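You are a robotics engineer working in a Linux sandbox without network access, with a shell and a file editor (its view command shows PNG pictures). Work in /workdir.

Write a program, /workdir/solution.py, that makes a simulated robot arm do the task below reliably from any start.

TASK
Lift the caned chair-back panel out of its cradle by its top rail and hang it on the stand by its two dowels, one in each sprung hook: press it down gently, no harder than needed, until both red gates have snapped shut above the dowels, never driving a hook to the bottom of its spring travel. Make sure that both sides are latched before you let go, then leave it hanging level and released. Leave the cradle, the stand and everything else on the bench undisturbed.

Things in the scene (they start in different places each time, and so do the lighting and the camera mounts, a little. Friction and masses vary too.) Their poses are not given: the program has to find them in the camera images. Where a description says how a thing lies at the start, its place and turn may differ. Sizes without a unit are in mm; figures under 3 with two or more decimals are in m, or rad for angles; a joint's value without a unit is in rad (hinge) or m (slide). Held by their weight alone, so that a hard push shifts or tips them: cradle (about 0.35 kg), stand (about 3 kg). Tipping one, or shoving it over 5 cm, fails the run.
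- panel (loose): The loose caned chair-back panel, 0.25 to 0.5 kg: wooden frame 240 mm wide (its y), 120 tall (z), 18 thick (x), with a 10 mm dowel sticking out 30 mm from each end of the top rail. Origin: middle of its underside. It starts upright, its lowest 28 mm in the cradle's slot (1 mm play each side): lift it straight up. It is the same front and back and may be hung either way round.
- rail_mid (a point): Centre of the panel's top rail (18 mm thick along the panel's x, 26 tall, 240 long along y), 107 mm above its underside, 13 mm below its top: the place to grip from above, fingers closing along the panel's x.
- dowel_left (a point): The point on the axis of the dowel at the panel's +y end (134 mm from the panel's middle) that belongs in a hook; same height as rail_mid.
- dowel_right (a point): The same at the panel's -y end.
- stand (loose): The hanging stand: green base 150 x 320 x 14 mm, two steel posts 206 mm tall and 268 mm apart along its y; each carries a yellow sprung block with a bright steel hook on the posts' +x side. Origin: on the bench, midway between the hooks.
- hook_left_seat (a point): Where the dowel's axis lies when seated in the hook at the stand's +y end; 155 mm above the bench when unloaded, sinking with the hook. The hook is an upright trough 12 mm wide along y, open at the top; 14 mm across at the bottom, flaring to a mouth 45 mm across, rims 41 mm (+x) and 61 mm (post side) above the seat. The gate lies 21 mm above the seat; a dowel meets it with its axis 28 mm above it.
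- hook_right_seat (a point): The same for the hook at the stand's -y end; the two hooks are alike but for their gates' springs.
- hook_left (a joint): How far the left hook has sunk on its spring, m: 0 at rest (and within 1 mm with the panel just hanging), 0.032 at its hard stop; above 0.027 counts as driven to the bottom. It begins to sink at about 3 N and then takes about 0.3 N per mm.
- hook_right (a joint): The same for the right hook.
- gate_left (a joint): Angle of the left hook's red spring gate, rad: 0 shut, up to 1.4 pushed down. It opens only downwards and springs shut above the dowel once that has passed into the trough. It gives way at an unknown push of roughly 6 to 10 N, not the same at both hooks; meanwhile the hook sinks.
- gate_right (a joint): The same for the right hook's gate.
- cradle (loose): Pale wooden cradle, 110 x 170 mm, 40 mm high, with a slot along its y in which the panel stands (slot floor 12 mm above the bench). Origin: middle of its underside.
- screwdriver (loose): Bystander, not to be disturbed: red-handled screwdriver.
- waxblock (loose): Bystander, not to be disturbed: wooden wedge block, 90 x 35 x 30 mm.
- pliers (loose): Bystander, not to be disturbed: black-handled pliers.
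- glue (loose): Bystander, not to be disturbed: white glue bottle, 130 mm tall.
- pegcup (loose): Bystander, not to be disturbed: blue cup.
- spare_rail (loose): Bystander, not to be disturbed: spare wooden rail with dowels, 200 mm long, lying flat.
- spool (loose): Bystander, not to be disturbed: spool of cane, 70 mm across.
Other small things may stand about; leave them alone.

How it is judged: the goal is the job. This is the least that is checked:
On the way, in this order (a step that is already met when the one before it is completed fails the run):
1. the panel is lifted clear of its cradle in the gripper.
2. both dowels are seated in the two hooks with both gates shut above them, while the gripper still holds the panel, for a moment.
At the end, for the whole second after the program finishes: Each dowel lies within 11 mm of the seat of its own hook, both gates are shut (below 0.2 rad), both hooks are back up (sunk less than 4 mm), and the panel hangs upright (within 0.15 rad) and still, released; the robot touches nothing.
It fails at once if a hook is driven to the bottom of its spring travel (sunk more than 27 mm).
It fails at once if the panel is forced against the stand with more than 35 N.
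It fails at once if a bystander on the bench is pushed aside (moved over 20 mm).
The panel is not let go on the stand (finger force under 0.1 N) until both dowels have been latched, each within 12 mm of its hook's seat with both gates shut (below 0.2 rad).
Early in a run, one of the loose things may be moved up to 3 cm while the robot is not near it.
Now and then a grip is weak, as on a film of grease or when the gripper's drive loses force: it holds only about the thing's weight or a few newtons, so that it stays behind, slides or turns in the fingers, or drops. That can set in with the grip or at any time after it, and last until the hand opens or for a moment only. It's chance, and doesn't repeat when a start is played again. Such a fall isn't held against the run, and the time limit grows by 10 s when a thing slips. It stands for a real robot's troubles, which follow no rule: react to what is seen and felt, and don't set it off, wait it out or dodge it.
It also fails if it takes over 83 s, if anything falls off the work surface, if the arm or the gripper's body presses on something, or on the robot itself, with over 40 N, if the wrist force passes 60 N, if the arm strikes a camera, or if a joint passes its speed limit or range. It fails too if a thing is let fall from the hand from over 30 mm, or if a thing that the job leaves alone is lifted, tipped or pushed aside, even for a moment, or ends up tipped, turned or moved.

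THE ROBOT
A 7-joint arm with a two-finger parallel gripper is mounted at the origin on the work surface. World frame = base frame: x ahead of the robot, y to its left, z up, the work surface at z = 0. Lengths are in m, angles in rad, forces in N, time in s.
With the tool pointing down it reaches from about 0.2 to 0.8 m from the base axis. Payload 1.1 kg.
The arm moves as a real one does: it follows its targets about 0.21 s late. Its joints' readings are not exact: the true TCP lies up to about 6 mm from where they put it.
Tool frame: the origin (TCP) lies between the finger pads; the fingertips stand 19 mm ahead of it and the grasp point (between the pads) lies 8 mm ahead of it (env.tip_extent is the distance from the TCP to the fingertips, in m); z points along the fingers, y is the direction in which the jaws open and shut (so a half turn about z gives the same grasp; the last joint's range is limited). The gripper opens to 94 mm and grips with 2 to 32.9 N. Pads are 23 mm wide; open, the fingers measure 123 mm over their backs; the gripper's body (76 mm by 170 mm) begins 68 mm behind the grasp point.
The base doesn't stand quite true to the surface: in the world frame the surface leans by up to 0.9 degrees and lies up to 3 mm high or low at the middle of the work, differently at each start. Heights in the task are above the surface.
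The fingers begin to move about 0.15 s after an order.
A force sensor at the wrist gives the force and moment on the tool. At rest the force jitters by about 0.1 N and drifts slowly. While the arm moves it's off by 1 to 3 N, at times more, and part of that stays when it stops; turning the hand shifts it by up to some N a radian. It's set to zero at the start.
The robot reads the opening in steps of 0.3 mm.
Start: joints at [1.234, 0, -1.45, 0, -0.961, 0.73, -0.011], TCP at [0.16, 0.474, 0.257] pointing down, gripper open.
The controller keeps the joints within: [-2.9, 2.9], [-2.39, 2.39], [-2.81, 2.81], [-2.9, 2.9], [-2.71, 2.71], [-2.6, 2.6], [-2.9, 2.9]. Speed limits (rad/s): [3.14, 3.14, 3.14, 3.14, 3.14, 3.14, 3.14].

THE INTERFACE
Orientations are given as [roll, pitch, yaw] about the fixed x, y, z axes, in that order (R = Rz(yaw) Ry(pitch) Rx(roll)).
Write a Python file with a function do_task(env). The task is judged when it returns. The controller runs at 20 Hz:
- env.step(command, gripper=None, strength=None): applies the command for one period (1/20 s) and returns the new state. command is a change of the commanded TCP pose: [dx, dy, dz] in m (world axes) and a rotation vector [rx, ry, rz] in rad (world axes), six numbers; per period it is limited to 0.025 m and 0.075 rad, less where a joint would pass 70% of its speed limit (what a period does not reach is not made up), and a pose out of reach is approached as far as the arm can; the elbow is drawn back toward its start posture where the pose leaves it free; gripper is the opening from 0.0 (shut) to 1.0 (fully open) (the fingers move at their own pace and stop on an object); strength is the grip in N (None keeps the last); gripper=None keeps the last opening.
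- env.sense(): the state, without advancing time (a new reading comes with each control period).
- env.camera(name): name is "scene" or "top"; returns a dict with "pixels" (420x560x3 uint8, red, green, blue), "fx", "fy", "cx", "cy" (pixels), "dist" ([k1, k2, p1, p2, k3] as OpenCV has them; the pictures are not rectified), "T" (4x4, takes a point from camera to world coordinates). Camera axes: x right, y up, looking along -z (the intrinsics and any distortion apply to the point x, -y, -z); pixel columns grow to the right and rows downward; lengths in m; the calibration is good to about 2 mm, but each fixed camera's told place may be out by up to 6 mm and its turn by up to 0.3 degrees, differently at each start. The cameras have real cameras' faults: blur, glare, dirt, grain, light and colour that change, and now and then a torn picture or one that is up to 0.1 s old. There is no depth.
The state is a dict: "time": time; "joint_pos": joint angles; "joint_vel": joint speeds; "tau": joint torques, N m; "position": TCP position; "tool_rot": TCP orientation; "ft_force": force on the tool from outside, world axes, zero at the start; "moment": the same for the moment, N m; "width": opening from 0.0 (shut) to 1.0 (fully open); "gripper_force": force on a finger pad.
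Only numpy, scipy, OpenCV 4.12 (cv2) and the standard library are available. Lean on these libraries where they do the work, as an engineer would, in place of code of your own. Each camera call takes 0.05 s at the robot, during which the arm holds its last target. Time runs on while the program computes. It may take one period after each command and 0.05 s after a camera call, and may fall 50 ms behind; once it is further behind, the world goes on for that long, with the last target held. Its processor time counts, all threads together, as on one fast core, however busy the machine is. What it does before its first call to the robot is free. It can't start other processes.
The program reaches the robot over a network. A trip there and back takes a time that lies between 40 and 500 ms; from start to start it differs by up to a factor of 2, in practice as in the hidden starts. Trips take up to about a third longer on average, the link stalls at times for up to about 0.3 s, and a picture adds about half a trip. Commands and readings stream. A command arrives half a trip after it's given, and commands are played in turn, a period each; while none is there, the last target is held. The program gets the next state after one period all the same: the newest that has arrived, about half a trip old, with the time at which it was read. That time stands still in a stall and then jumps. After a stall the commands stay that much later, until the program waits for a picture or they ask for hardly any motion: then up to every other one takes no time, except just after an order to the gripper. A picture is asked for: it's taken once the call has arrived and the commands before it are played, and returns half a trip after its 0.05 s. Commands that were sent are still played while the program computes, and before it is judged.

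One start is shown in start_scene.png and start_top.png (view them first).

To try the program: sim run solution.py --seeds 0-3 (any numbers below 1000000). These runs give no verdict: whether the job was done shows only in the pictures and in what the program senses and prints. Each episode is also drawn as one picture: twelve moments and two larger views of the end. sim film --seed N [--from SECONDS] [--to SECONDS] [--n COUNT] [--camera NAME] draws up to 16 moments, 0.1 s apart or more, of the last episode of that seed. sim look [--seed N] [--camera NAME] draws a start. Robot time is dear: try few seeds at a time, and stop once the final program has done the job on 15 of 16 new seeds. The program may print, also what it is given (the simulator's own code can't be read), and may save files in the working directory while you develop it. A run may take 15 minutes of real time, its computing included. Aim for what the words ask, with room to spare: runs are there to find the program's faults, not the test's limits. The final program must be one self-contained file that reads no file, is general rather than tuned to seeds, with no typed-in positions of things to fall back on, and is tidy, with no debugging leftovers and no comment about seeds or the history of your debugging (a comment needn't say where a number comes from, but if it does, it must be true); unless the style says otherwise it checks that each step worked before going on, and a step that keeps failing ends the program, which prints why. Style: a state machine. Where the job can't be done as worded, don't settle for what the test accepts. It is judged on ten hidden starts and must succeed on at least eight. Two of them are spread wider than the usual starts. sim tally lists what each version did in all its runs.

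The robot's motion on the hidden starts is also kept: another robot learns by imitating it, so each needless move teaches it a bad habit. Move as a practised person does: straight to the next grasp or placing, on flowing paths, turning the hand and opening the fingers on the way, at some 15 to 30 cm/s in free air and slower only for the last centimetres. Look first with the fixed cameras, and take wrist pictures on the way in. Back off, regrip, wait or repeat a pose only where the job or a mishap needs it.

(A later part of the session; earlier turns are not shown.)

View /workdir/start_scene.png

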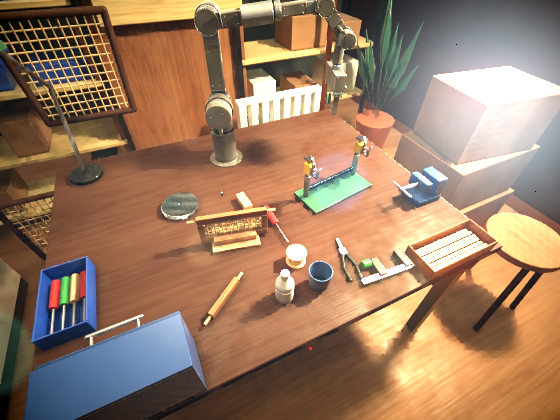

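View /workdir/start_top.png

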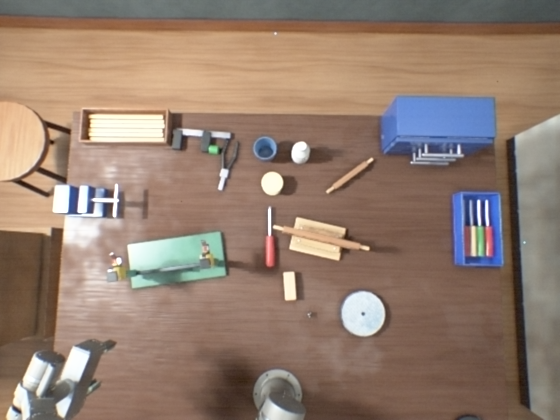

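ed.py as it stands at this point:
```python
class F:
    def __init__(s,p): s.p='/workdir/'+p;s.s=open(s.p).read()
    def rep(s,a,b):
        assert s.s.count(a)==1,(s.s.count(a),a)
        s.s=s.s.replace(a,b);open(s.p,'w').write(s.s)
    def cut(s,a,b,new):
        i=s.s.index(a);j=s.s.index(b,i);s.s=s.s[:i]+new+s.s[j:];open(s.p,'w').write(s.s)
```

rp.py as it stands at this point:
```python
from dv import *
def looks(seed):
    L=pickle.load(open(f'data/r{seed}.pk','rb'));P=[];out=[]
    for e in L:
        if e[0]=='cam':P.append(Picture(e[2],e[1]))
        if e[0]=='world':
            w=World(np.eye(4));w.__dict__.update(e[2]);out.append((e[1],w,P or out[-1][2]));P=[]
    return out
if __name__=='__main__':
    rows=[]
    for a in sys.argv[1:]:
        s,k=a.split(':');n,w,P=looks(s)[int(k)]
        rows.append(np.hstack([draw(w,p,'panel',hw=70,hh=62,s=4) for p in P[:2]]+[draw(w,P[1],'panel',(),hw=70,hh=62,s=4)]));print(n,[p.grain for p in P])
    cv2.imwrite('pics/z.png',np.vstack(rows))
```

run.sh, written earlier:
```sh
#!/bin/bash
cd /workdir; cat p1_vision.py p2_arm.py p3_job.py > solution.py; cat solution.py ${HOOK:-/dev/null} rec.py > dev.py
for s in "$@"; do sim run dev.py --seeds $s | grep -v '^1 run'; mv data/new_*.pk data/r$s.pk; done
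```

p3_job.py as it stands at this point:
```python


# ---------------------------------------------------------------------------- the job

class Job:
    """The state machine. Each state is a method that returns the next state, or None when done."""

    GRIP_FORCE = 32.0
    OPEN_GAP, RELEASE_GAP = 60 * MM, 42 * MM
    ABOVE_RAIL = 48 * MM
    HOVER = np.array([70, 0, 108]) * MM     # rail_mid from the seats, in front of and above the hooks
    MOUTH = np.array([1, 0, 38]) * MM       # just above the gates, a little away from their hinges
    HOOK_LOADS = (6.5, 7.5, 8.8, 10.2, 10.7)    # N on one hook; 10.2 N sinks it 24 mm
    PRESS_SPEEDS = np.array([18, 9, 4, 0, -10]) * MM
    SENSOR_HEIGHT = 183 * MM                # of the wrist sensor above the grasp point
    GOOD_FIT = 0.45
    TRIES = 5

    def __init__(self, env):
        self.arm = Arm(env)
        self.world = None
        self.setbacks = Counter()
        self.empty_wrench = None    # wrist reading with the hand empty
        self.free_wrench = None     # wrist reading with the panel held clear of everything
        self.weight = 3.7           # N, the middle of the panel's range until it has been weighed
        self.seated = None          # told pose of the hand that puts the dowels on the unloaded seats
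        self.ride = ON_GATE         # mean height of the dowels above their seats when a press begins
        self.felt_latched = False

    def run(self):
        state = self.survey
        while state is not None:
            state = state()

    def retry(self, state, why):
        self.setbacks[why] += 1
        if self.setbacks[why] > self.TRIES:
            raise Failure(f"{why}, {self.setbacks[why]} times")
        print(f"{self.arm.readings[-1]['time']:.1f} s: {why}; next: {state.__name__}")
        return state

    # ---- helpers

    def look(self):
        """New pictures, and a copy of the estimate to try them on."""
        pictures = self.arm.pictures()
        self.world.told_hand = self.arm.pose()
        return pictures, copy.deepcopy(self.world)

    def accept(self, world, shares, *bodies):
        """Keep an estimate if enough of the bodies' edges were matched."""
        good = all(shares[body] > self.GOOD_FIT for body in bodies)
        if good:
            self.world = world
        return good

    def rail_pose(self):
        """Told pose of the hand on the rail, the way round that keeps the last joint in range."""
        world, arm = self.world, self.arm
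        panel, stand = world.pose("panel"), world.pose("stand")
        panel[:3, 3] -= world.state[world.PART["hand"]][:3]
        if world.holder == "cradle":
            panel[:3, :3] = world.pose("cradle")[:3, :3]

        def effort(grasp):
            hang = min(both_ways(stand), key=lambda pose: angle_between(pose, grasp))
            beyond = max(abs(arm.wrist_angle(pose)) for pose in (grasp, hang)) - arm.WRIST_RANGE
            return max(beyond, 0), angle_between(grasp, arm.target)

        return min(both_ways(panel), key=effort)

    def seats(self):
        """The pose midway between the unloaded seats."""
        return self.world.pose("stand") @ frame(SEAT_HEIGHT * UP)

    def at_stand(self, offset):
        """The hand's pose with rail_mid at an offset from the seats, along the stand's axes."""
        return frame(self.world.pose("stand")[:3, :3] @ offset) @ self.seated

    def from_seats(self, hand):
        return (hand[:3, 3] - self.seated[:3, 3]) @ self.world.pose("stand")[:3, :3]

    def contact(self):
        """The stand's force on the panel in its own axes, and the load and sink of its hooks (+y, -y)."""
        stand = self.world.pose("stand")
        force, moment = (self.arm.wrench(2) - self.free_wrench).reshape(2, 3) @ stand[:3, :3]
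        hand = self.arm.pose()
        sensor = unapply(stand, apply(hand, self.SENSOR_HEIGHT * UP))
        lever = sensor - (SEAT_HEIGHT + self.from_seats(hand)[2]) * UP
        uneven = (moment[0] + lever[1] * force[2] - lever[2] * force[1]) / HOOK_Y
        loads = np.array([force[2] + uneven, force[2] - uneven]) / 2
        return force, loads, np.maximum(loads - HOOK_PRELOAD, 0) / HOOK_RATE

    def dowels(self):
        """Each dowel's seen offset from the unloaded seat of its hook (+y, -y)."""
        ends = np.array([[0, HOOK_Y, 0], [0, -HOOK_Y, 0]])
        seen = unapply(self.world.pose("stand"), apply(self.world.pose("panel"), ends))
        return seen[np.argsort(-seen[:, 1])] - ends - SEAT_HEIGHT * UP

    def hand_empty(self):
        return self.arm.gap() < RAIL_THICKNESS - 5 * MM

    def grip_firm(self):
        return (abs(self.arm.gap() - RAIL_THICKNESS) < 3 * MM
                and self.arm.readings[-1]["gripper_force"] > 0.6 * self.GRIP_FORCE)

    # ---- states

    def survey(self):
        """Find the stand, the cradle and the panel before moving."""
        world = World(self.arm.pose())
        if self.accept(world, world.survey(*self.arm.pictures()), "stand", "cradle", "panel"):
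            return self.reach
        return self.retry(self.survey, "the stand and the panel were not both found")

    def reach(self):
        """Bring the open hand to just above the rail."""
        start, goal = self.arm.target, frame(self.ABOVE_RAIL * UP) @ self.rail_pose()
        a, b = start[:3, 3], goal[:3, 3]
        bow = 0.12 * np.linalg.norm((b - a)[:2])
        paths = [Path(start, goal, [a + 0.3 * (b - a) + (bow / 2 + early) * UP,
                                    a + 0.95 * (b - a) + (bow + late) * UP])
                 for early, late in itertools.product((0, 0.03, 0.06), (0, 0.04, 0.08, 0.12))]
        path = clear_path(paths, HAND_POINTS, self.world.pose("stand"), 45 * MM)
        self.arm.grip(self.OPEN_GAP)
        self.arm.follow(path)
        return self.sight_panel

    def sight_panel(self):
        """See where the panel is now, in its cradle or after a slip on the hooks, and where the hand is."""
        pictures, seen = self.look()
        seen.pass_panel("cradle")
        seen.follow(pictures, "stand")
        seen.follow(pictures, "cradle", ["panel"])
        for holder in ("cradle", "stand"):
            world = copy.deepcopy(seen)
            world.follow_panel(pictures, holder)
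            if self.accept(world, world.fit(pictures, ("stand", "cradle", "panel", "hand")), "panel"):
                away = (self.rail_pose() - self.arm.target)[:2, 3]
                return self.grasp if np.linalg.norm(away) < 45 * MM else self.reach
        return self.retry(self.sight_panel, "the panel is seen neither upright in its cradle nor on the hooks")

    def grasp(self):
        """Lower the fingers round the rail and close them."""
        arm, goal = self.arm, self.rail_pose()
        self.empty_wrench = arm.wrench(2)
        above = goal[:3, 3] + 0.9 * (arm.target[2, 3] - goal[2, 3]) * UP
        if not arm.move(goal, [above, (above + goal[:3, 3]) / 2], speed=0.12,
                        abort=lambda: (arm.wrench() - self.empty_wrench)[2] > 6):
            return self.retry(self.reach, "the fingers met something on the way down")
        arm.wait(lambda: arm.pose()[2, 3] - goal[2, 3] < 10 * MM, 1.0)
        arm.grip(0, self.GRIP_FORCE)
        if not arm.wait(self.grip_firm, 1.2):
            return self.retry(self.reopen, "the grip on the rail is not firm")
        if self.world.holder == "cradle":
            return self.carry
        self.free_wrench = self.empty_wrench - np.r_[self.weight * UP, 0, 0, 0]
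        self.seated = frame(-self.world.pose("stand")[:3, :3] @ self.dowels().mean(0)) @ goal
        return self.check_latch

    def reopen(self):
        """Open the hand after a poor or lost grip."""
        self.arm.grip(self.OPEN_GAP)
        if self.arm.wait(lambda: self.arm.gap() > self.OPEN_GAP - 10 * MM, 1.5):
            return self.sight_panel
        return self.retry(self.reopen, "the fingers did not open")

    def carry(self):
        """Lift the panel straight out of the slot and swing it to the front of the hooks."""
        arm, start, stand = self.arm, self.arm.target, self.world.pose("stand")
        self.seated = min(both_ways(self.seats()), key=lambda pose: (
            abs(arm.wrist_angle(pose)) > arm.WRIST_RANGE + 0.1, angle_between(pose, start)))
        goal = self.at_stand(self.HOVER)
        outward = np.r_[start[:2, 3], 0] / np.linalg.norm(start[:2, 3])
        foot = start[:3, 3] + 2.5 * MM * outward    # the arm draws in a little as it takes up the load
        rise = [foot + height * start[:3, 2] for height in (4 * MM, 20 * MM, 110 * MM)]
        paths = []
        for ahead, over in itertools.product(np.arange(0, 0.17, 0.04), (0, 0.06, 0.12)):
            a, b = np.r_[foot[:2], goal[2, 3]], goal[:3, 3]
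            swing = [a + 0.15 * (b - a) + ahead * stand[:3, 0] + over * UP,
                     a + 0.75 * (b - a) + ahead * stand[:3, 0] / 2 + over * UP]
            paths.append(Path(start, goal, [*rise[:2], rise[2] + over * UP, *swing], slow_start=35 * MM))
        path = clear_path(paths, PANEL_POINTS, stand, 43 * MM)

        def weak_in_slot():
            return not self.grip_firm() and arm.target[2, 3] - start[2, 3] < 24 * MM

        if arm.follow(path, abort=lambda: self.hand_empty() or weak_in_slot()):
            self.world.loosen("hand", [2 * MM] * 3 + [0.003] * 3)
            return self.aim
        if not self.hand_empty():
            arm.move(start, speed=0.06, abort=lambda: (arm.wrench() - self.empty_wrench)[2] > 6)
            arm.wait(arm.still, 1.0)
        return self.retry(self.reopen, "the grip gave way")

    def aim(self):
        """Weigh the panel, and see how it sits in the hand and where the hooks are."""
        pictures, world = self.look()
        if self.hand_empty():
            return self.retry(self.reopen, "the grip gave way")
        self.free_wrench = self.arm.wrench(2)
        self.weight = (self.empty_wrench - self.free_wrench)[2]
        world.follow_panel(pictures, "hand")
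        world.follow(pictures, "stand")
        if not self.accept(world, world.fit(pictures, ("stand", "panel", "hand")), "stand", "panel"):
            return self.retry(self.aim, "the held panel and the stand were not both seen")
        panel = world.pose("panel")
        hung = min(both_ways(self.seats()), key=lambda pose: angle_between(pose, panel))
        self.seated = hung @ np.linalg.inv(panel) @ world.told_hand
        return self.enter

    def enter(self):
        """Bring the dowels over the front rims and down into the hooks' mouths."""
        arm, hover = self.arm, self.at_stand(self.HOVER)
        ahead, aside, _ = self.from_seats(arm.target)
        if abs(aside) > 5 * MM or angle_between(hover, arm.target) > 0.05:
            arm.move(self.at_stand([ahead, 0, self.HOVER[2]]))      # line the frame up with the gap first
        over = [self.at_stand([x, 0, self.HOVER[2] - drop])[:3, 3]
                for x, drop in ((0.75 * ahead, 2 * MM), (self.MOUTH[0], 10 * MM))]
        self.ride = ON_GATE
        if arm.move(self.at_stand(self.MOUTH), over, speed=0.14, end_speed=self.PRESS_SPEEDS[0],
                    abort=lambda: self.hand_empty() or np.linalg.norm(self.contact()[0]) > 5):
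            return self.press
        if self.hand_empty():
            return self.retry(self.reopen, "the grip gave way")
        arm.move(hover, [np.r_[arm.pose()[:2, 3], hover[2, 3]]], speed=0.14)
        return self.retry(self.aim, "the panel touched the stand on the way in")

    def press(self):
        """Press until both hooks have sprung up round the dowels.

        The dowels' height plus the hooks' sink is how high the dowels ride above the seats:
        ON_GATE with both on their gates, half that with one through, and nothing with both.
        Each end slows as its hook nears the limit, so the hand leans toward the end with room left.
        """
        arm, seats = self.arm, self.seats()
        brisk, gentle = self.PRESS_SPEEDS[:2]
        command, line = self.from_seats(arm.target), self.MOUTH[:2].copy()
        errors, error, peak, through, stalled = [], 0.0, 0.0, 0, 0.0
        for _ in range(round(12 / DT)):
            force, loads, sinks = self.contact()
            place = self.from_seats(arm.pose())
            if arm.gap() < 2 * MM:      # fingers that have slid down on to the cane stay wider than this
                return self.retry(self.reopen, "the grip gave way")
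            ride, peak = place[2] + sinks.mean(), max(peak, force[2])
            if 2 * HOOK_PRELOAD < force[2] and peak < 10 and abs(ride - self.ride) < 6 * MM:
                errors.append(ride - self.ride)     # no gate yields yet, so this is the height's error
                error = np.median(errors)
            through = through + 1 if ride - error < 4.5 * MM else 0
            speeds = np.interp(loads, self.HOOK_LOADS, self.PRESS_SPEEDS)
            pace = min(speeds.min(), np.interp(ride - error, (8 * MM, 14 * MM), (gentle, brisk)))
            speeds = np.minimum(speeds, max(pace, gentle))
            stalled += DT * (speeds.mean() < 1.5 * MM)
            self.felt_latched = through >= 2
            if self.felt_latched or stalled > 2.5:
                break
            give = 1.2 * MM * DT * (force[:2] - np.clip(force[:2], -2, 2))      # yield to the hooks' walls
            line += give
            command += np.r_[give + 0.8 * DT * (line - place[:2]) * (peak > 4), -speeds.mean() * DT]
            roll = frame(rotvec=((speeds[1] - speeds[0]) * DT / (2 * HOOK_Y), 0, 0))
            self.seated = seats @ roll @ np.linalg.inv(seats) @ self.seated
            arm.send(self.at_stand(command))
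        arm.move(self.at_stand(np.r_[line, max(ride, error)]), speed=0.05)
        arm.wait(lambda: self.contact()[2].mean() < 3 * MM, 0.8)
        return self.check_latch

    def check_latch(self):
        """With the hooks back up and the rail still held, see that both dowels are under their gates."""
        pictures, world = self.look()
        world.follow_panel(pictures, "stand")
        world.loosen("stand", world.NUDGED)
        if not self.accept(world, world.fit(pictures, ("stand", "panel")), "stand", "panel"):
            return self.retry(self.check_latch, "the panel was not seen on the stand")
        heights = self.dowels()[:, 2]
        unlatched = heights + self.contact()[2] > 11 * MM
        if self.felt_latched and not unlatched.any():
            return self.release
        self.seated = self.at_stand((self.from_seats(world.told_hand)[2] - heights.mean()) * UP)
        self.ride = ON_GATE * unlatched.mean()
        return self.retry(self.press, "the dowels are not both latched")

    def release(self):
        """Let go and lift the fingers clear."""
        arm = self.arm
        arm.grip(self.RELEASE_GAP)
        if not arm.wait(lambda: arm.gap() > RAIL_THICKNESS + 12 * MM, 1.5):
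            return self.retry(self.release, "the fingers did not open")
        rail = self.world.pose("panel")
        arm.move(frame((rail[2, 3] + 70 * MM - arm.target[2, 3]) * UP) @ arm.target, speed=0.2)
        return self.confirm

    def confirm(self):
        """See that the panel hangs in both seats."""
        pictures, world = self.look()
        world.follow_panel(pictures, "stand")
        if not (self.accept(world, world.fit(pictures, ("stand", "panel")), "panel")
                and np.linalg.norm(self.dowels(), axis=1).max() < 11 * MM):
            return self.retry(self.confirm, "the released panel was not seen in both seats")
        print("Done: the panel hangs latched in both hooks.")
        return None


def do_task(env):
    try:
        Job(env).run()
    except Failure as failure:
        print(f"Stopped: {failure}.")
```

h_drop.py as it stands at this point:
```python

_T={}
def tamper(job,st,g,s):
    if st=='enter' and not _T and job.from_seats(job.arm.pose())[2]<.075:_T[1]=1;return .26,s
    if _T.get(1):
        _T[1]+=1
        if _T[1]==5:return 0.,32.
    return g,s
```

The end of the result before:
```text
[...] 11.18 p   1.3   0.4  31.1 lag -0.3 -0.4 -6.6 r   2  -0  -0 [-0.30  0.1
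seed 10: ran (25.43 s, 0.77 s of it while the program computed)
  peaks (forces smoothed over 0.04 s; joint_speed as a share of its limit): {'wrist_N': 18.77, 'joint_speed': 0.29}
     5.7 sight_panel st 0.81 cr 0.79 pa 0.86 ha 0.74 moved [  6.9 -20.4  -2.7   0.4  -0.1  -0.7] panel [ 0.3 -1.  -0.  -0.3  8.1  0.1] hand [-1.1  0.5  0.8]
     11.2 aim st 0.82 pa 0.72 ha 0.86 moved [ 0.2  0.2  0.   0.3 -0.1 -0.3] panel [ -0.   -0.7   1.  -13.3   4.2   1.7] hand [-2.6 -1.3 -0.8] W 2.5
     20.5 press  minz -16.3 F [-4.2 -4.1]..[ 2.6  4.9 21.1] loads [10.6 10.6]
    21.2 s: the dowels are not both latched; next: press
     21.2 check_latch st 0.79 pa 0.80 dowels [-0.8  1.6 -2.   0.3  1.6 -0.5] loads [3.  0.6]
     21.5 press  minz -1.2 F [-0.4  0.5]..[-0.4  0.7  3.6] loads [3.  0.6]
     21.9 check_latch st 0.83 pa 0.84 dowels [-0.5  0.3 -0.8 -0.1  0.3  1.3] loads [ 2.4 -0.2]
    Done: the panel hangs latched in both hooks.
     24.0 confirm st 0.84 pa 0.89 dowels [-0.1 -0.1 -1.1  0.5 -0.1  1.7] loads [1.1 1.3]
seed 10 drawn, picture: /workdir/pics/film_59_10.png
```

```bash
cd /workdir; python3 - <<'E'
from ed import F
j=F('p3_job.py')
j.rep("abs(ride - self.ride) < 6 * MM","-6 * MM < ride - self.ride < 26 * MM")
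j.rep("# line the frame up with the gap first\n","# line the frame up with the gap first\n            arm.wait(lambda: abs(self.from_seats(arm.pose())[1]) < 4 * MM, 0.6)\n")
E
HOOK=h_drop.py bash run.sh 10 | grep -v 'printed\|survey'; sed 's/==5/==9/; s/\.26/.3/' h_drop.py > h_drop2.py; sed -i 's/^    return g,s/    return g,s/' h_drop2.py
cat > h_drop2.py <<'E'

_T={}
def tamper(job,st,g,s):
    if st=='enter' and not _T and job.from_seats(job.arm.target)[2]<.063:
        _T[1]=1;a=job.arm
        for gg,n in((None,10),(.4,8),(0.,10)):
            for i in range(n):a.note(a.env.step(np.zeros(6),gg if i==0 else None))
    return g,s
E
cat > h_drop3.py <<'E'

_T={}
def tamper(job,st,g,s):
    if st=='carry' and not _T and job.arm.target[2,3]>.24:_T[1]=1;return 0.,2.
    return g,s
E
HOOK=h_drop2.py bash run.sh 20 | grep -v 'printed\|survey';HOOK=h_drop3.py bash run.sh 13 14 | grep -v 'printed\|survey'
```

```text
seed 10: ran (19.59 s, 0.64 s of it while the program computed)
  peaks (forces smoothed over 0.04 s; joint_speed as a share of its limit): {'wrist_N': 10.82, 'joint_speed': 0.29}
     5.5 sight_panel st 0.78 cr 0.79 pa 0.84 ha 0.70 moved [  6.9 -20.4  -2.6   0.4  -0.1  -0.8] panel [ 0.3 -1.   0.  -0.3  6.5 -0.1] hand [-1.1  0.5  0.9]
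     10.9 aim st 0.80 pa 0.68 ha 0.76 moved [ 0.3  0.3  0.3  0.3  0.  -0.1] panel [ -0.1  -1.3  -1.3 -17.9   6.8   2. ] hand [-2.7 -1.6 -0.9] W 2.6
     15.5 press  minz -3.6 F [-2.3 -1.2]..[ 2.1  1.1 13.3] loads [6.  7.4]
     16.1 check_latch st 0.82 pa 0.85 dowels [-0.3  1.6 -2.8  0.4  1.6 -0.9] loads [3.5 1.6]
    Done: the panel hangs latched in both hooks.
     18.1 confirm st 0.82 pa 0.89 dowels [-0.3  1.3 -1.4  0.7  1.3  1.2] loads [1.3 1.3]
seed 10 drawn, picture: /workdir/pics/film_60_10.png
seed 20: ran (22.07 s, 0.95 s of it while the program computed)
  peaks (forces smoothed over 0.04 s; joint_speed as a share of its limit): {'wrist_N': 9.71, 'joint_speed': 0.27}
     3.9 sight_panel st 0.73 cr 0.60 pa 0.72 ha 0.96 moved [ -0.7 -24.    1.    0.3  -0.1   2.1] panel [-0.3  1.7 -0.1  0.3 21.4  1.1] hand [-1.9 -1.5  0.2]
     9.2 aim st 0.71 pa 0.88 ha 0.81 moved [-0.1 -0.1  0.7  0.1 -0.1 -0.2] panel [ 0.1  1.5 -0.2  4.9  5.9  0.6] hand [-3.1 -1.   0.2] W 3.3
    11.6 s: the grip gave way; next: reopen
     12.6 sight_panel st 0.64 cr 0.80 pa 0.27 ha 0.91|st 0.72 cr 0.80 pa 0.88 ha 0.91 moved [-0.   0.2 -1.4 -0.1  0.  -0.8] panel [ 0.3  2.2 27.7 -1.  -2.4 -5.6] hand [-2.8 -0.8  0.8]
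    14.5 s: the dowels are not both latched; next: press
     14.5 check_latch st 0.71 pa 0.85 dowels [ 1.2  1.6 28.7  0.   1.6 29.8] loads [2.6 2.5]
     18.2 press  minz -6.2 F [-1.6 -2.2]..[ 3.1  1.9 12.9] loads [6.6 7.1]
     18.7 check_latch st 0.70 pa 0.88 dowels [ 0.9  1.7 -8.  -0.3  1.8 -1.8] loads [5.  3.3]
    Done: the panel hangs latched in both hooks.
     20.6 confirm st 0.72 pa 0.87 dowels [ 1.2  1.2 -0.8 -0.   1.2  0. ] loads [1.5 1.5]
seed 20 drawn, picture: /workdir/pics/film_61_20.png
seed 13: ran (15.54 s, 1.74 s of it while the program computed)
  peaks (forces smoothed over 0.04 s; joint_speed as a share of its limit): {'wrist_N': 6.12, 'joint_speed': 0.31}
     5.2 sight_panel st 0.73 cr 0.85 pa 0.95 ha 0.85 moved [ -5.8 -27.2   1.4   0.3   0.1  -0.5] panel [ 0.   0.2  0.   0.3  4.2 -0.1] hand [-1.8  0.6  1.4]
    8.7 s: the grip gave way; next: reopen
    10.1 s: the panel is seen neither upright in its cradle nor on the hooks; next: sight_panel
     10.1 sight_panel st 0.74 cr 0.86 pa 0.20 ha 0.85|st 0.76 cr 0.92 pa 0.28 ha 0.85 moved [0. 0. 0. 0. 0. 0.] panel [ 0.   0.2  0.   0.3  4.2 -0.1] hand [-1.8  0.6  1.4]
    10.8 s: the panel is seen neither upright in its cradle nor on the hooks; next: sight_panel
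     10.8 sight_panel st 0.72 cr 0.83 pa 0.18 ha 0.92|st 0.73 cr 0.92 pa 0.25 ha 0.92 moved [0. 0. 0. 0. 0. 0.] panel [ 0.   0.2  0.   0.3  4.2 -0.1] hand [-1.8  0.6  1.4]
    11.6 s: the panel is seen neither upright in its cradle nor on the hooks; next: sight_panel
     11.6 sight_panel st 0.74 cr 0.76 pa 0.19 ha 0.96|st 0.72 cr 0.85 pa 0.30 ha 0.96 moved [0. 0. 0. 0. 0. 0.] panel [ 0.   0.2  0.   0.3  4.2 -0.1] hand [-1.8  0.6  1.4]
    12.3 s: the panel is seen neither upright in its cradle nor on the hooks; next: sight_panel
     12.3 sight_panel st 0.73 cr 0.83 pa 0.14 ha 0.73|st 0.75 cr 0.87 pa 0.25 ha 0.73 moved [0. 0. 0. 0. 0. 0.] panel [ 0.   0.2  0.   0.3  4.2 -0.1] hand [-1.8  0.6  1.4]
    13.1 s: the panel is seen neither upright in its cradle nor on the hooks; next: sight_panel
     13.1 sight_panel st 0.73 cr 0.97 pa 0.18 ha 0.92|st 0.74 cr 0.87 pa 0.24 ha 0.92 moved [0. 0. 0. 0. 0. 0.] panel [ 0.   0.2  0.   0.3  4.2 -0.1] hand [-1.8  0.6  1.4]
    Stopped the panel is seen neither upright in its cradle nor on the hooks, 6 times
seed 13 drawn, picture: /workdir/pics/film_62_13.png
seed 14: ran (28.32 s, 0.8 s of it while the program computed)
  peaks (forces smoothed over 0.04 s; joint_speed as a share of its limit): {'wrist_N': 13.56, 'joint_speed': 0.33}
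     5.5 sight_panel st 0.70 cr 0.81 pa 0.84 ha 0.97 moved [21.9 -5.2  3.4  0.6  0.   1.3] panel [0.4 0.3 0.  0.1 0.7 0.9] hand [-1.6  1.1  0. ]
     11.4 aim st 0.70 pa 0.70 ha 0.76 moved [ 0.3 -0.2 -1.7 -0.1 -0.3 -0.6] panel [-0.  -1.8 -2.1 29.3  5.5  1.5] hand [-2.1 -1.3  1.9] W 3.6
     15.1 press  minz 2.8 F [-2.4 -1.2]..[1.7 0.6 7.7] loads [4.2 3.7]
    15.6 s: the dowels are not both latched; next: press
     15.6 check_latch st 0.70 pa 0.69 dowels [-1.5  1.3 27.5 -2.1  1.3 27.4] loads [3.4 2.7]
     17.9 press  minz -1.1 F [-3.8 -0.8]..[1.6 0.7 7.8] loads [4.4 3.9]
    18.4 s: the dowels are not both latched; next: press
     18.4 check_latch st 0.74 pa 0.71 dowels [-1.3  1.  29.8 -1.8  1.  31. ] loads [1.6 0.6]
     23.7 press  minz -15.4 F [-1.4 -1.7]..[ 2.4  2.8 16.9] loads [10.3  7.1]
     24.5 check_latch st 0.75 pa 0.71 dowels [-1.2  2.5  7.5 -0.7  2.5  6.1] loads [-0.1 -0.1]
    Done: the panel hangs latched in both hooks.
     26.9 confirm st 0.67 pa 0.68 dowels [-1.7  3.  -5.6 -1.7  3.2  2.5] loads [1.9 1.5]
seed 14 drawn, picture: /workdir/pics/film_63_14.png
```

View /workdir/pics/film_62_13.png

```bash
cd /workdir; cat p2_arm.py p3_job.py; python3 rp.py 14:-1 14:-2 16:-1
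```

View /workdir/pics/z.png

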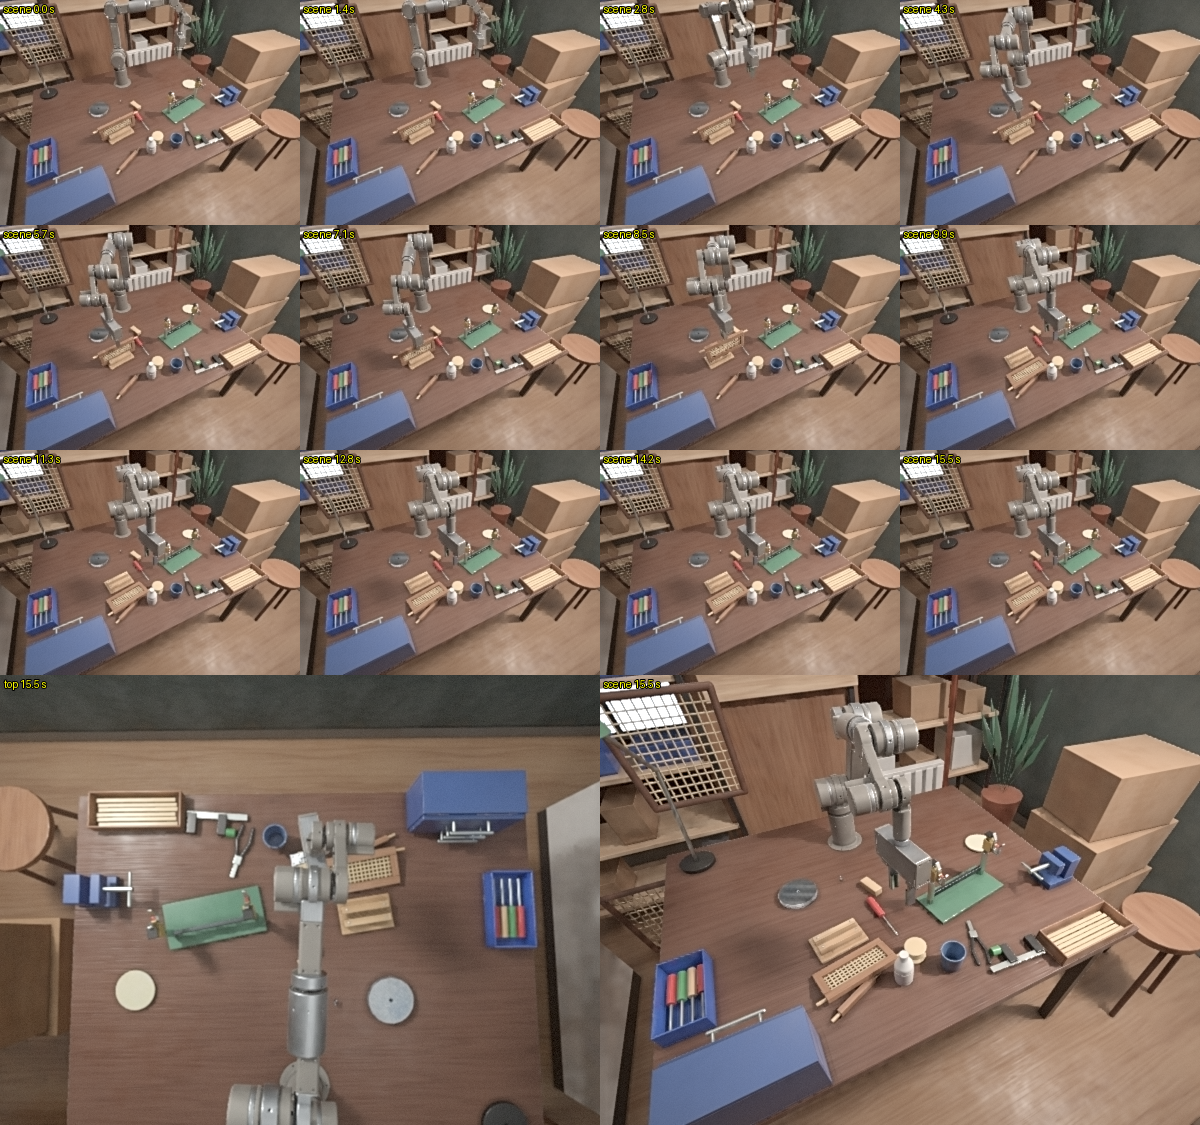

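```text


# ---------------------------------------------------------------------------- motion

class Path:
    """A smooth curve between two poses that rounds the via points. The hand turns after slow_start."""

    def __init__(self, start, goal, via=(), slow_start=0.0):
        corners = np.array([start[:3, 3], *via, goal[:3, 3]])
        degree = min(2, len(corners) - 1)
        knots = np.r_[[0] * degree, np.linspace(0, 1, len(corners) - degree + 1), [1] * degree]
        self.points = BSpline(knots, corners, degree)(np.linspace(0, 1, 400))
        self.run = np.r_[0, np.cumsum(np.linalg.norm(np.diff(self.points, axis=0), axis=1) + 1e-7)]
        self.start, self.slow_start, self.length = start, slow_start, self.run[-1]
        self.turn = rotvec_of(goal @ np.linalg.inv(start))

    def pose(self, run):
        share = np.clip((run - self.slow_start) / (self.length - self.slow_start), 0, 1)
        pose = frame(rotvec=self.turn * share ** 2 * (3 - 2 * share)) @ self.start
        pose[:3, 3] = [np.interp(run, self.run, axis) for axis in self.points.T]
        return pose

    def clearance(self, carried, stand):
        """Least distance between points carried in the hand's frame and the stand's posts and hooks."""
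        swept = np.concatenate([apply(self.pose(run), carried) for run in np.linspace(0, self.length, 30)])
        swept = unapply(stand, swept)[:, None]
        return np.linalg.norm(swept - np.clip(swept, POSTS[..., 0], POSTS[..., 1]), axis=-1).min()


def clear_path(paths, carried, stand, margin):
    """The shortest path that passes the stand by the margin, or else the one with the most room."""
    rooms = {}
    for path in sorted(paths, key=lambda path: path.length):
        rooms[path] = path.clearance(carried, stand)
        if rooms[path] >= margin:
            return path
    if max(rooms.values()) < 8 * MM:
        raise Failure("there is no clear path past the stand")
    return next(path for path, room in rooms.items() if room > 0.9 * max(rooms.values()))


class Arm:
    """Streams poses of the hand's frame to the robot and keeps its latest readings."""

    TOOL_TO_HAND = Rotation.from_euler("xyz", [np.pi, 0, -np.pi / 2]).inv()
    GRASP_AHEAD = 8 * MM
    STROKE = 94 * MM
    WRIST_RANGE = 2.75
    ACCELERATION, BRAKING, TURN_RATE = 0.55, 1.4, 0.8

    def __init__(self, env):
        self.env = env
        self.readings = deque([env.sense()], maxlen=20)
        self.target = self.pose()
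        self.opening = self.strength = None

    def pose(self, age=0):
        reading = self.readings[-1 - age]
        tool = Rotation.from_euler("xyz", reading["tool_rot"])
        return frame(reading["position"] + tool.apply(self.GRASP_AHEAD * UP),
                     (tool * self.TOOL_TO_HAND).as_rotvec())

    def gap(self):
        return self.readings[-1]["width"] * self.STROKE

    def wrench(self, count=1):
        """Mean force and moment of the latest readings."""
        return np.mean([np.r_[r["ft_force"], r["moment"]] for r in list(self.readings)[-count:]], 0)

    def grip(self, gap, strength=None):
        self.opening, self.strength = gap / self.STROKE, strength

    def note(self, reading):
        if reading["time"] > self.readings[-1]["time"]:
            self.readings.append(reading)

    def send(self, pose):
        command = np.r_[pose[:3, 3] - self.target[:3, 3], rotvec_of(pose @ np.linalg.inv(self.target))]
        self.target = pose
        self.note(self.env.step(command, self.opening, self.strength))
        self.opening = self.strength = None

    def wait(self, done, seconds):
        """Hold the target until done() or the time is up; returns done()."""
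        for _ in range(round(seconds / DT)):
            if done():
                return True
            self.send(self.target)
        return done()

    def still(self):
        if len(self.readings) < 2:
            return True
        here = self.pose()[:3, 3]
        speed = np.linalg.norm(here - self.pose(1)[:3, 3]) / (self.readings[-1]["time"] - self.readings[-2]["time"])
        return speed < 0.02 and np.linalg.norm(here - self.target[:3, 3]) < 8 * MM

    def pictures(self):
        self.wait(self.still, 1.0)
        pictures = []
        for name in ("top", "scene"):
            pictures.append(Picture(name, self.env.camera(name)))
            self.note(self.env.sense())
        return pictures

    def follow(self, path, speed=0.28, slow_speed=0.06, end_speed=0.0, abort=None):
        """Glide along a path. Returns False if abort() made the arm brake early."""
        run, boost = path.run, 2 * self.ACCELERATION
        pace = np.sqrt(np.minimum.reduce([boost * run, end_speed ** 2 + boost * (path.length - run),
                                          slow_speed ** 2 + boost * np.maximum(run - path.slow_start, 0)]))
        turning = (path.length - path.slow_start) / (np.linalg.norm(path.turn) + 1e-9)
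        pace = np.minimum(pace, min(speed, self.TURN_RATE * turning))
        times = np.r_[0, np.cumsum(2 * np.diff(run) / (pace[1:] + pace[:-1]))]
        now, rate, braking = 0.0, 1.0, False
        while now < times[-1] and rate > 0:
            now += rate * DT
            self.send(path.pose(np.interp(now, times, run)))
            braking = braking or (abort is not None and abort())
            if braking:
                rate -= self.BRAKING * DT / max(np.interp(now, times, pace), MM)
        return not braking

    def move(self, goal, via=(), **how):
        return self.follow(Path(self.target, goal, via), **how)

    def wrist_angle(self, pose):
        """About where the last joint would stand with the hand pointing down at a pose."""
        here = self.pose()
        swing = np.arctan2(pose[1, 3], pose[0, 3]) - np.arctan2(here[1, 3], here[0, 3])
        return self.readings[-1]["joint_pos"][6] + swing - rotvec_of(pose @ np.linalg.inv(here))[2]


# ---------------------------------------------------------------------------- the job

class Job:
    """The state machine. Each state is a method that returns the next state, or None when done."""

    GRIP_FORCE = 32.0
    OPEN_GAP, RELEASE_GAP = 60 * MM, 42 * MM
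    ABOVE_RAIL = 48 * MM
    HOVER = np.array([70, 0, 108]) * MM     # rail_mid from the seats, in front of and above the hooks
    MOUTH = np.array([1, 0, 38]) * MM       # just above the gates, a little away from their hinges
    HOOK_LOADS = (6.5, 7.5, 8.8, 10.2, 10.7)    # N on one hook; 10.2 N sinks it 24 mm
    PRESS_SPEEDS = np.array([18, 9, 4, 0, -10]) * MM
    SENSOR_HEIGHT = 183 * MM                # of the wrist sensor above the grasp point
    GOOD_FIT = 0.45
    TRIES = 5

    def __init__(self, env):
        self.arm = Arm(env)
        self.world = None
        self.setbacks = Counter()
        self.empty_wrench = None    # wrist reading with the hand empty
        self.free_wrench = None     # wrist reading with the panel held clear of everything
        self.weight = 3.7           # N, the middle of the panel's range until it has been weighed
        self.seated = None          # told pose of the hand that puts the dowels on the unloaded seats
        self.ride = ON_GATE         # mean height of the dowels above their seats when a press begins
        self.felt_latched = False

    def run(self):
        state = self.survey
        while state is not None:
            state = state()

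    def retry(self, state, why):
        self.setbacks[why] += 1
        if self.setbacks[why] > self.TRIES:
            raise Failure(f"{why}, {self.setbacks[why]} times")
        print(f"{self.arm.readings[-1]['time']:.1f} s: {why}; next: {state.__name__}")
        return state

    # ---- helpers

    def look(self):
        """New pictures, and a copy of the estimate to try them on."""
        pictures = self.arm.pictures()
        self.world.told_hand = self.arm.pose()
        return pictures, copy.deepcopy(self.world)

    def accept(self, world, shares, *bodies):
        """Keep an estimate if enough of the bodies' edges were matched."""
        good = all(shares[body] > self.GOOD_FIT for body in bodies)
        if good:
            self.world = world
        return good

    def rail_pose(self):
        """Told pose of the hand on the rail, the way round that keeps the last joint in range."""
        world, arm = self.world, self.arm
        panel, stand = world.pose("panel"), world.pose("stand")
        panel[:3, 3] -= world.state[world.PART["hand"]][:3]
        if world.holder == "cradle":
            panel[:3, :3] = world.pose("cradle")[:3, :3]

        def effort(grasp):
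            hang = min(both_ways(stand), key=lambda pose: angle_between(pose, grasp))
            beyond = max(abs(arm.wrist_angle(pose)) for pose in (grasp, hang)) - arm.WRIST_RANGE
            return max(beyond, 0), angle_between(grasp, arm.target)

        return min(both_ways(panel), key=effort)

    def seats(self):
        """The pose midway between the unloaded seats."""
        return self.world.pose("stand") @ frame(SEAT_HEIGHT * UP)

    def at_stand(self, offset):
        """The hand's pose with rail_mid at an offset from the seats, along the stand's axes."""
        return frame(self.world.pose("stand")[:3, :3] @ offset) @ self.seated

    def from_seats(self, hand):
        return (hand[:3, 3] - self.seated[:3, 3]) @ self.world.pose("stand")[:3, :3]

    def contact(self):
        """The stand's force on the panel in its own axes, and the load and sink of its hooks (+y, -y)."""
        stand = self.world.pose("stand")
        force, moment = (self.arm.wrench(2) - self.free_wrench).reshape(2, 3) @ stand[:3, :3]
        hand = self.arm.pose()
        sensor = unapply(stand, apply(hand, self.SENSOR_HEIGHT * UP))
        lever = sensor - (SEAT_HEIGHT + self.from_seats(hand)[2]) * UP
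        uneven = (moment[0] + lever[1] * force[2] - lever[2] * force[1]) / HOOK_Y
        loads = np.array([force[2] + uneven, force[2] - uneven]) / 2
        return force, loads, np.maximum(loads - HOOK_PRELOAD, 0) / HOOK_RATE

    def dowels(self):
        """Each dowel's seen offset from the unloaded seat of its hook (+y, -y)."""
        ends = np.array([[0, HOOK_Y, 0], [0, -HOOK_Y, 0]])
        seen = unapply(self.world.pose("stand"), apply(self.world.pose("panel"), ends))
        return seen[np.argsort(-seen[:, 1])] - ends - SEAT_HEIGHT * UP

    def hand_empty(self):
        return self.arm.gap() < RAIL_THICKNESS - 5 * MM

    def grip_firm(self):
        return (abs(self.arm.gap() - RAIL_THICKNESS) < 3 * MM
                and self.arm.readings[-1]["gripper_force"] > 0.6 * self.GRIP_FORCE)

    # ---- states

    def survey(self):
        """Find the stand, the cradle and the panel before moving."""
        world = World(self.arm.pose())
        if self.accept(world, world.survey(*self.arm.pictures()), "stand", "cradle", "panel"):
            return self.reach
        return self.retry(self.survey, "the stand and the panel were not both found")

    def reach(self):
        """Bring the open hand to just above the rail."""
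        start, goal = self.arm.target, frame(self.ABOVE_RAIL * UP) @ self.rail_pose()
        a, b = start[:3, 3], goal[:3, 3]
        bow = 0.12 * np.linalg.norm((b - a)[:2])
        paths = [Path(start, goal, [a + 0.3 * (b - a) + (bow / 2 + early) * UP,
                                    a + 0.95 * (b - a) + (bow + late) * UP])
                 for early, late in itertools.product((0, 0.03, 0.06), (0, 0.04, 0.08, 0.12))]
        path = clear_path(paths, HAND_POINTS, self.world.pose("stand"), 45 * MM)
        self.arm.grip(self.OPEN_GAP)
        self.arm.follow(path)
        return self.sight_panel

    def sight_panel(self):
        """See where the panel is now, in its cradle or after a slip on the hooks, and where the hand is."""
        pictures, seen = self.look()
        seen.pass_panel("cradle")
        seen.follow(pictures, "stand")
        seen.follow(pictures, "cradle", ["panel"])
        for holder in ("cradle", "stand"):
            world = copy.deepcopy(seen)
            world.follow_panel(pictures, holder)
            if self.accept(world, world.fit(pictures, ("stand", "cradle", "panel", "hand")), "panel"):
                away = (self.rail_pose() - self.arm.target)[:2, 3]
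                return self.grasp if np.linalg.norm(away) < 45 * MM else self.reach
        return self.retry(self.sight_panel, "the panel is seen neither upright in its cradle nor on the hooks")

    def grasp(self):
        """Lower the fingers round the rail and close them."""
        arm, goal = self.arm, self.rail_pose()
        self.empty_wrench = arm.wrench(2)
        above = goal[:3, 3] + 0.9 * (arm.target[2, 3] - goal[2, 3]) * UP
        if not arm.move(goal, [above, (above + goal[:3, 3]) / 2], speed=0.12,
                        abort=lambda: (arm.wrench() - self.empty_wrench)[2] > 6):
            return self.retry(self.reach, "the fingers met something on the way down")
        arm.wait(lambda: arm.pose()[2, 3] - goal[2, 3] < 10 * MM, 1.0)
        arm.grip(0, self.GRIP_FORCE)
        if not arm.wait(self.grip_firm, 1.2):
            return self.retry(self.reopen, "the grip on the rail is not firm")
        if self.world.holder == "cradle":
            return self.carry
        self.free_wrench = self.empty_wrench - np.r_[self.weight * UP, 0, 0, 0]
        self.seated = frame(-self.world.pose("stand")[:3, :3] @ self.dowels().mean(0)) @ goal
        return self.check_latch

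    def reopen(self):
        """Open the hand after a poor or lost grip."""
        self.arm.grip(self.OPEN_GAP)
        if self.arm.wait(lambda: self.arm.gap() > self.OPEN_GAP - 10 * MM, 1.5):
            return self.sight_panel
        return self.retry(self.reopen, "the fingers did not open")

    def carry(self):
        """Lift the panel straight out of the slot and swing it to the front of the hooks."""
        arm, start, stand = self.arm, self.arm.target, self.world.pose("stand")
        self.seated = min(both_ways(self.seats()), key=lambda pose: (
            abs(arm.wrist_angle(pose)) > arm.WRIST_RANGE + 0.1, angle_between(pose, start)))
        goal = self.at_stand(self.HOVER)
        outward = np.r_[start[:2, 3], 0] / np.linalg.norm(start[:2, 3])
        foot = start[:3, 3] + 2.5 * MM * outward    # the arm draws in a little as it takes up the load
        rise = [foot + height * start[:3, 2] for height in (4 * MM, 20 * MM, 110 * MM)]
        paths = []
        for ahead, over in itertools.product(np.arange(0, 0.17, 0.04), (0, 0.06, 0.12)):
            a, b = np.r_[foot[:2], goal[2, 3]], goal[:3, 3]
            swing = [a + 0.15 * (b - a) + ahead * stand[:3, 0] + over * UP,
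                     a + 0.75 * (b - a) + ahead * stand[:3, 0] / 2 + over * UP]
            paths.append(Path(start, goal, [*rise[:2], rise[2] + over * UP, *swing], slow_start=35 * MM))
        path = clear_path(paths, PANEL_POINTS, stand, 43 * MM)

        def weak_in_slot():
            return not self.grip_firm() and arm.target[2, 3] - start[2, 3] < 24 * MM

        if arm.follow(path, abort=lambda: self.hand_empty() or weak_in_slot()):
            self.world.loosen("hand", [2 * MM] * 3 + [0.003] * 3)
            return self.aim
        if not self.hand_empty():
            arm.move(start, speed=0.06, abort=lambda: (arm.wrench() - self.empty_wrench)[2] > 6)
            arm.wait(arm.still, 1.0)
        return self.retry(self.reopen, "the grip gave way")

    def aim(self):
        """Weigh the panel, and see how it sits in the hand and where the hooks are."""
        pictures, world = self.look()
        if self.hand_empty():
            return self.retry(self.reopen, "the grip gave way")
        self.free_wrench = self.arm.wrench(2)
        self.weight = (self.empty_wrench - self.free_wrench)[2]
        world.follow_panel(pictures, "hand")
        world.follow(pictures, "stand")
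        if not self.accept(world, world.fit(pictures, ("stand", "panel", "hand")), "stand", "panel"):
            return self.retry(self.aim, "the held panel and the stand were not both seen")
        panel = world.pose("panel")
        hung = min(both_ways(self.seats()), key=lambda pose: angle_between(pose, panel))
        self.seated = hung @ np.linalg.inv(panel) @ world.told_hand
        return self.enter

    def enter(self):
        """Bring the dowels over the front rims and down into the hooks' mouths."""
        arm, hover = self.arm, self.at_stand(self.HOVER)
        ahead, aside, _ = self.from_seats(arm.target)
        if abs(aside) > 5 * MM or angle_between(hover, arm.target) > 0.05:
            arm.move(self.at_stand([ahead, 0, self.HOVER[2]]))      # line the frame up with the gap first
            arm.wait(lambda: abs(self.from_seats(arm.pose())[1]) < 4 * MM, 0.6)
        over = [self.at_stand([x, 0, self.HOVER[2] - drop])[:3, 3]
                for x, drop in ((0.75 * ahead, 2 * MM), (self.MOUTH[0], 10 * MM))]
        self.ride = ON_GATE
        if arm.move(self.at_stand(self.MOUTH), over, speed=0.14, end_speed=self.PRESS_SPEEDS[0],
                    abort=lambda: self.hand_empty() or np.linalg.norm(self.contact()[0]) > 5):
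            return self.press
        if self.hand_empty():
            return self.retry(self.reopen, "the grip gave way")
        arm.move(hover, [np.r_[arm.pose()[:2, 3], hover[2, 3]]], speed=0.14)
        return self.retry(self.aim, "the panel touched the stand on the way in")

    def press(self):
        """Press until both hooks have sprung up round the dowels.

        The dowels' height plus the hooks' sink is how high the dowels ride above the seats:
        ON_GATE with both on their gates, half that with one through, and nothing with both.
        Each end slows as its hook nears the limit, so the hand leans toward the end with room left.
        """
        arm, seats = self.arm, self.seats()
        brisk, gentle = self.PRESS_SPEEDS[:2]
        command, line = self.from_seats(arm.target), self.MOUTH[:2].copy()
        errors, error, peak, through, stalled = [], 0.0, 0.0, 0, 0.0
        for _ in range(round(12 / DT)):
            force, loads, sinks = self.contact()
            place = self.from_seats(arm.pose())
            if arm.gap() < 2 * MM:      # fingers that have slid down on to the cane stay wider than this
                return self.retry(self.reopen, "the grip gave way")
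            ride, peak = place[2] + sinks.mean(), max(peak, force[2])
            if 2 * HOOK_PRELOAD < force[2] and peak < 10 and -6 * MM < ride - self.ride < 26 * MM:
                errors.append(ride - self.ride)     # no gate yields yet, so this is the height's error
                error = np.median(errors)
            through = through + 1 if ride - error < 4.5 * MM else 0
            speeds = np.interp(loads, self.HOOK_LOADS, self.PRESS_SPEEDS)
            pace = min(speeds.min(), np.interp(ride - error, (8 * MM, 14 * MM), (gentle, brisk)))
            speeds = np.minimum(speeds, max(pace, gentle))
            stalled += DT * (speeds.mean() < 1.5 * MM)
            self.felt_latched = through >= 2
            if self.felt_latched or stalled > 2.5:
                break
            give = 1.2 * MM * DT * (force[:2] - np.clip(force[:2], -2, 2))      # yield to the hooks' walls
            line += give
            command += np.r_[give + 0.8 * DT * (line - place[:2]) * (peak > 4), -speeds.mean() * DT]
            roll = frame(rotvec=((speeds[1] - speeds[0]) * DT / (2 * HOOK_Y), 0, 0))
            self.seated = seats @ roll @ np.linalg.inv(seats) @ self.seated
            arm.send(self.at_stand(command))
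        arm.move(self.at_stand(np.r_[line, max(ride, error)]), speed=0.05)
        arm.wait(lambda: self.contact()[2].mean() < 3 * MM, 0.8)
        return self.check_latch

    def check_latch(self):
        """With the hooks back up and the rail still held, see that both dowels are under their gates."""
        pictures, world = self.look()
        world.follow_panel(pictures, "stand")
        world.loosen("stand", world.NUDGED)
        if not self.accept(world, world.fit(pictures, ("stand", "panel")), "stand", "panel"):
            return self.retry(self.check_latch, "the panel was not seen on the stand")
        heights = self.dowels()[:, 2]
        unlatched = heights + self.contact()[2] > 11 * MM
        if self.felt_latched and not unlatched.any():
            return self.release
        self.seated = self.at_stand((self.from_seats(world.told_hand)[2] - heights.mean()) * UP)
        self.ride = ON_GATE * unlatched.mean()
        return self.retry(self.press, "the dowels are not both latched")

    def release(self):
        """Let go and lift the fingers clear."""
        arm = self.arm
        arm.grip(self.RELEASE_GAP)
        if not arm.wait(lambda: arm.gap() > RAIL_THICKNESS + 12 * MM, 1.5):
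            return self.retry(self.release, "the fingers did not open")
        rail = self.world.pose("panel")
        arm.move(frame((rail[2, 3] + 70 * MM - arm.target[2, 3]) * UP) @ arm.target, speed=0.2)
        return self.confirm

    def confirm(self):
        """See that the panel hangs in both seats."""
        pictures, world = self.look()
        world.follow_panel(pictures, "stand")
        if not (self.accept(world, world.fit(pictures, ("stand", "panel")), "panel")
                and np.linalg.norm(self.dowels(), axis=1).max() < 11 * MM):
            return self.retry(self.confirm, "the released panel was not seen in both seats")
        print("Done: the panel hangs latched in both hooks.")
        return None


def do_task(env):
    try:
        Job(env).run()
    except Failure as failure:
        print(f"Stopped: {failure}.")
confirm [2.316387414932251, 11.593503952026367]
check_latch [2.3150503635406494, 11.28302001953125]
confirm [2.685491442680359, 2.875028610229492]
```

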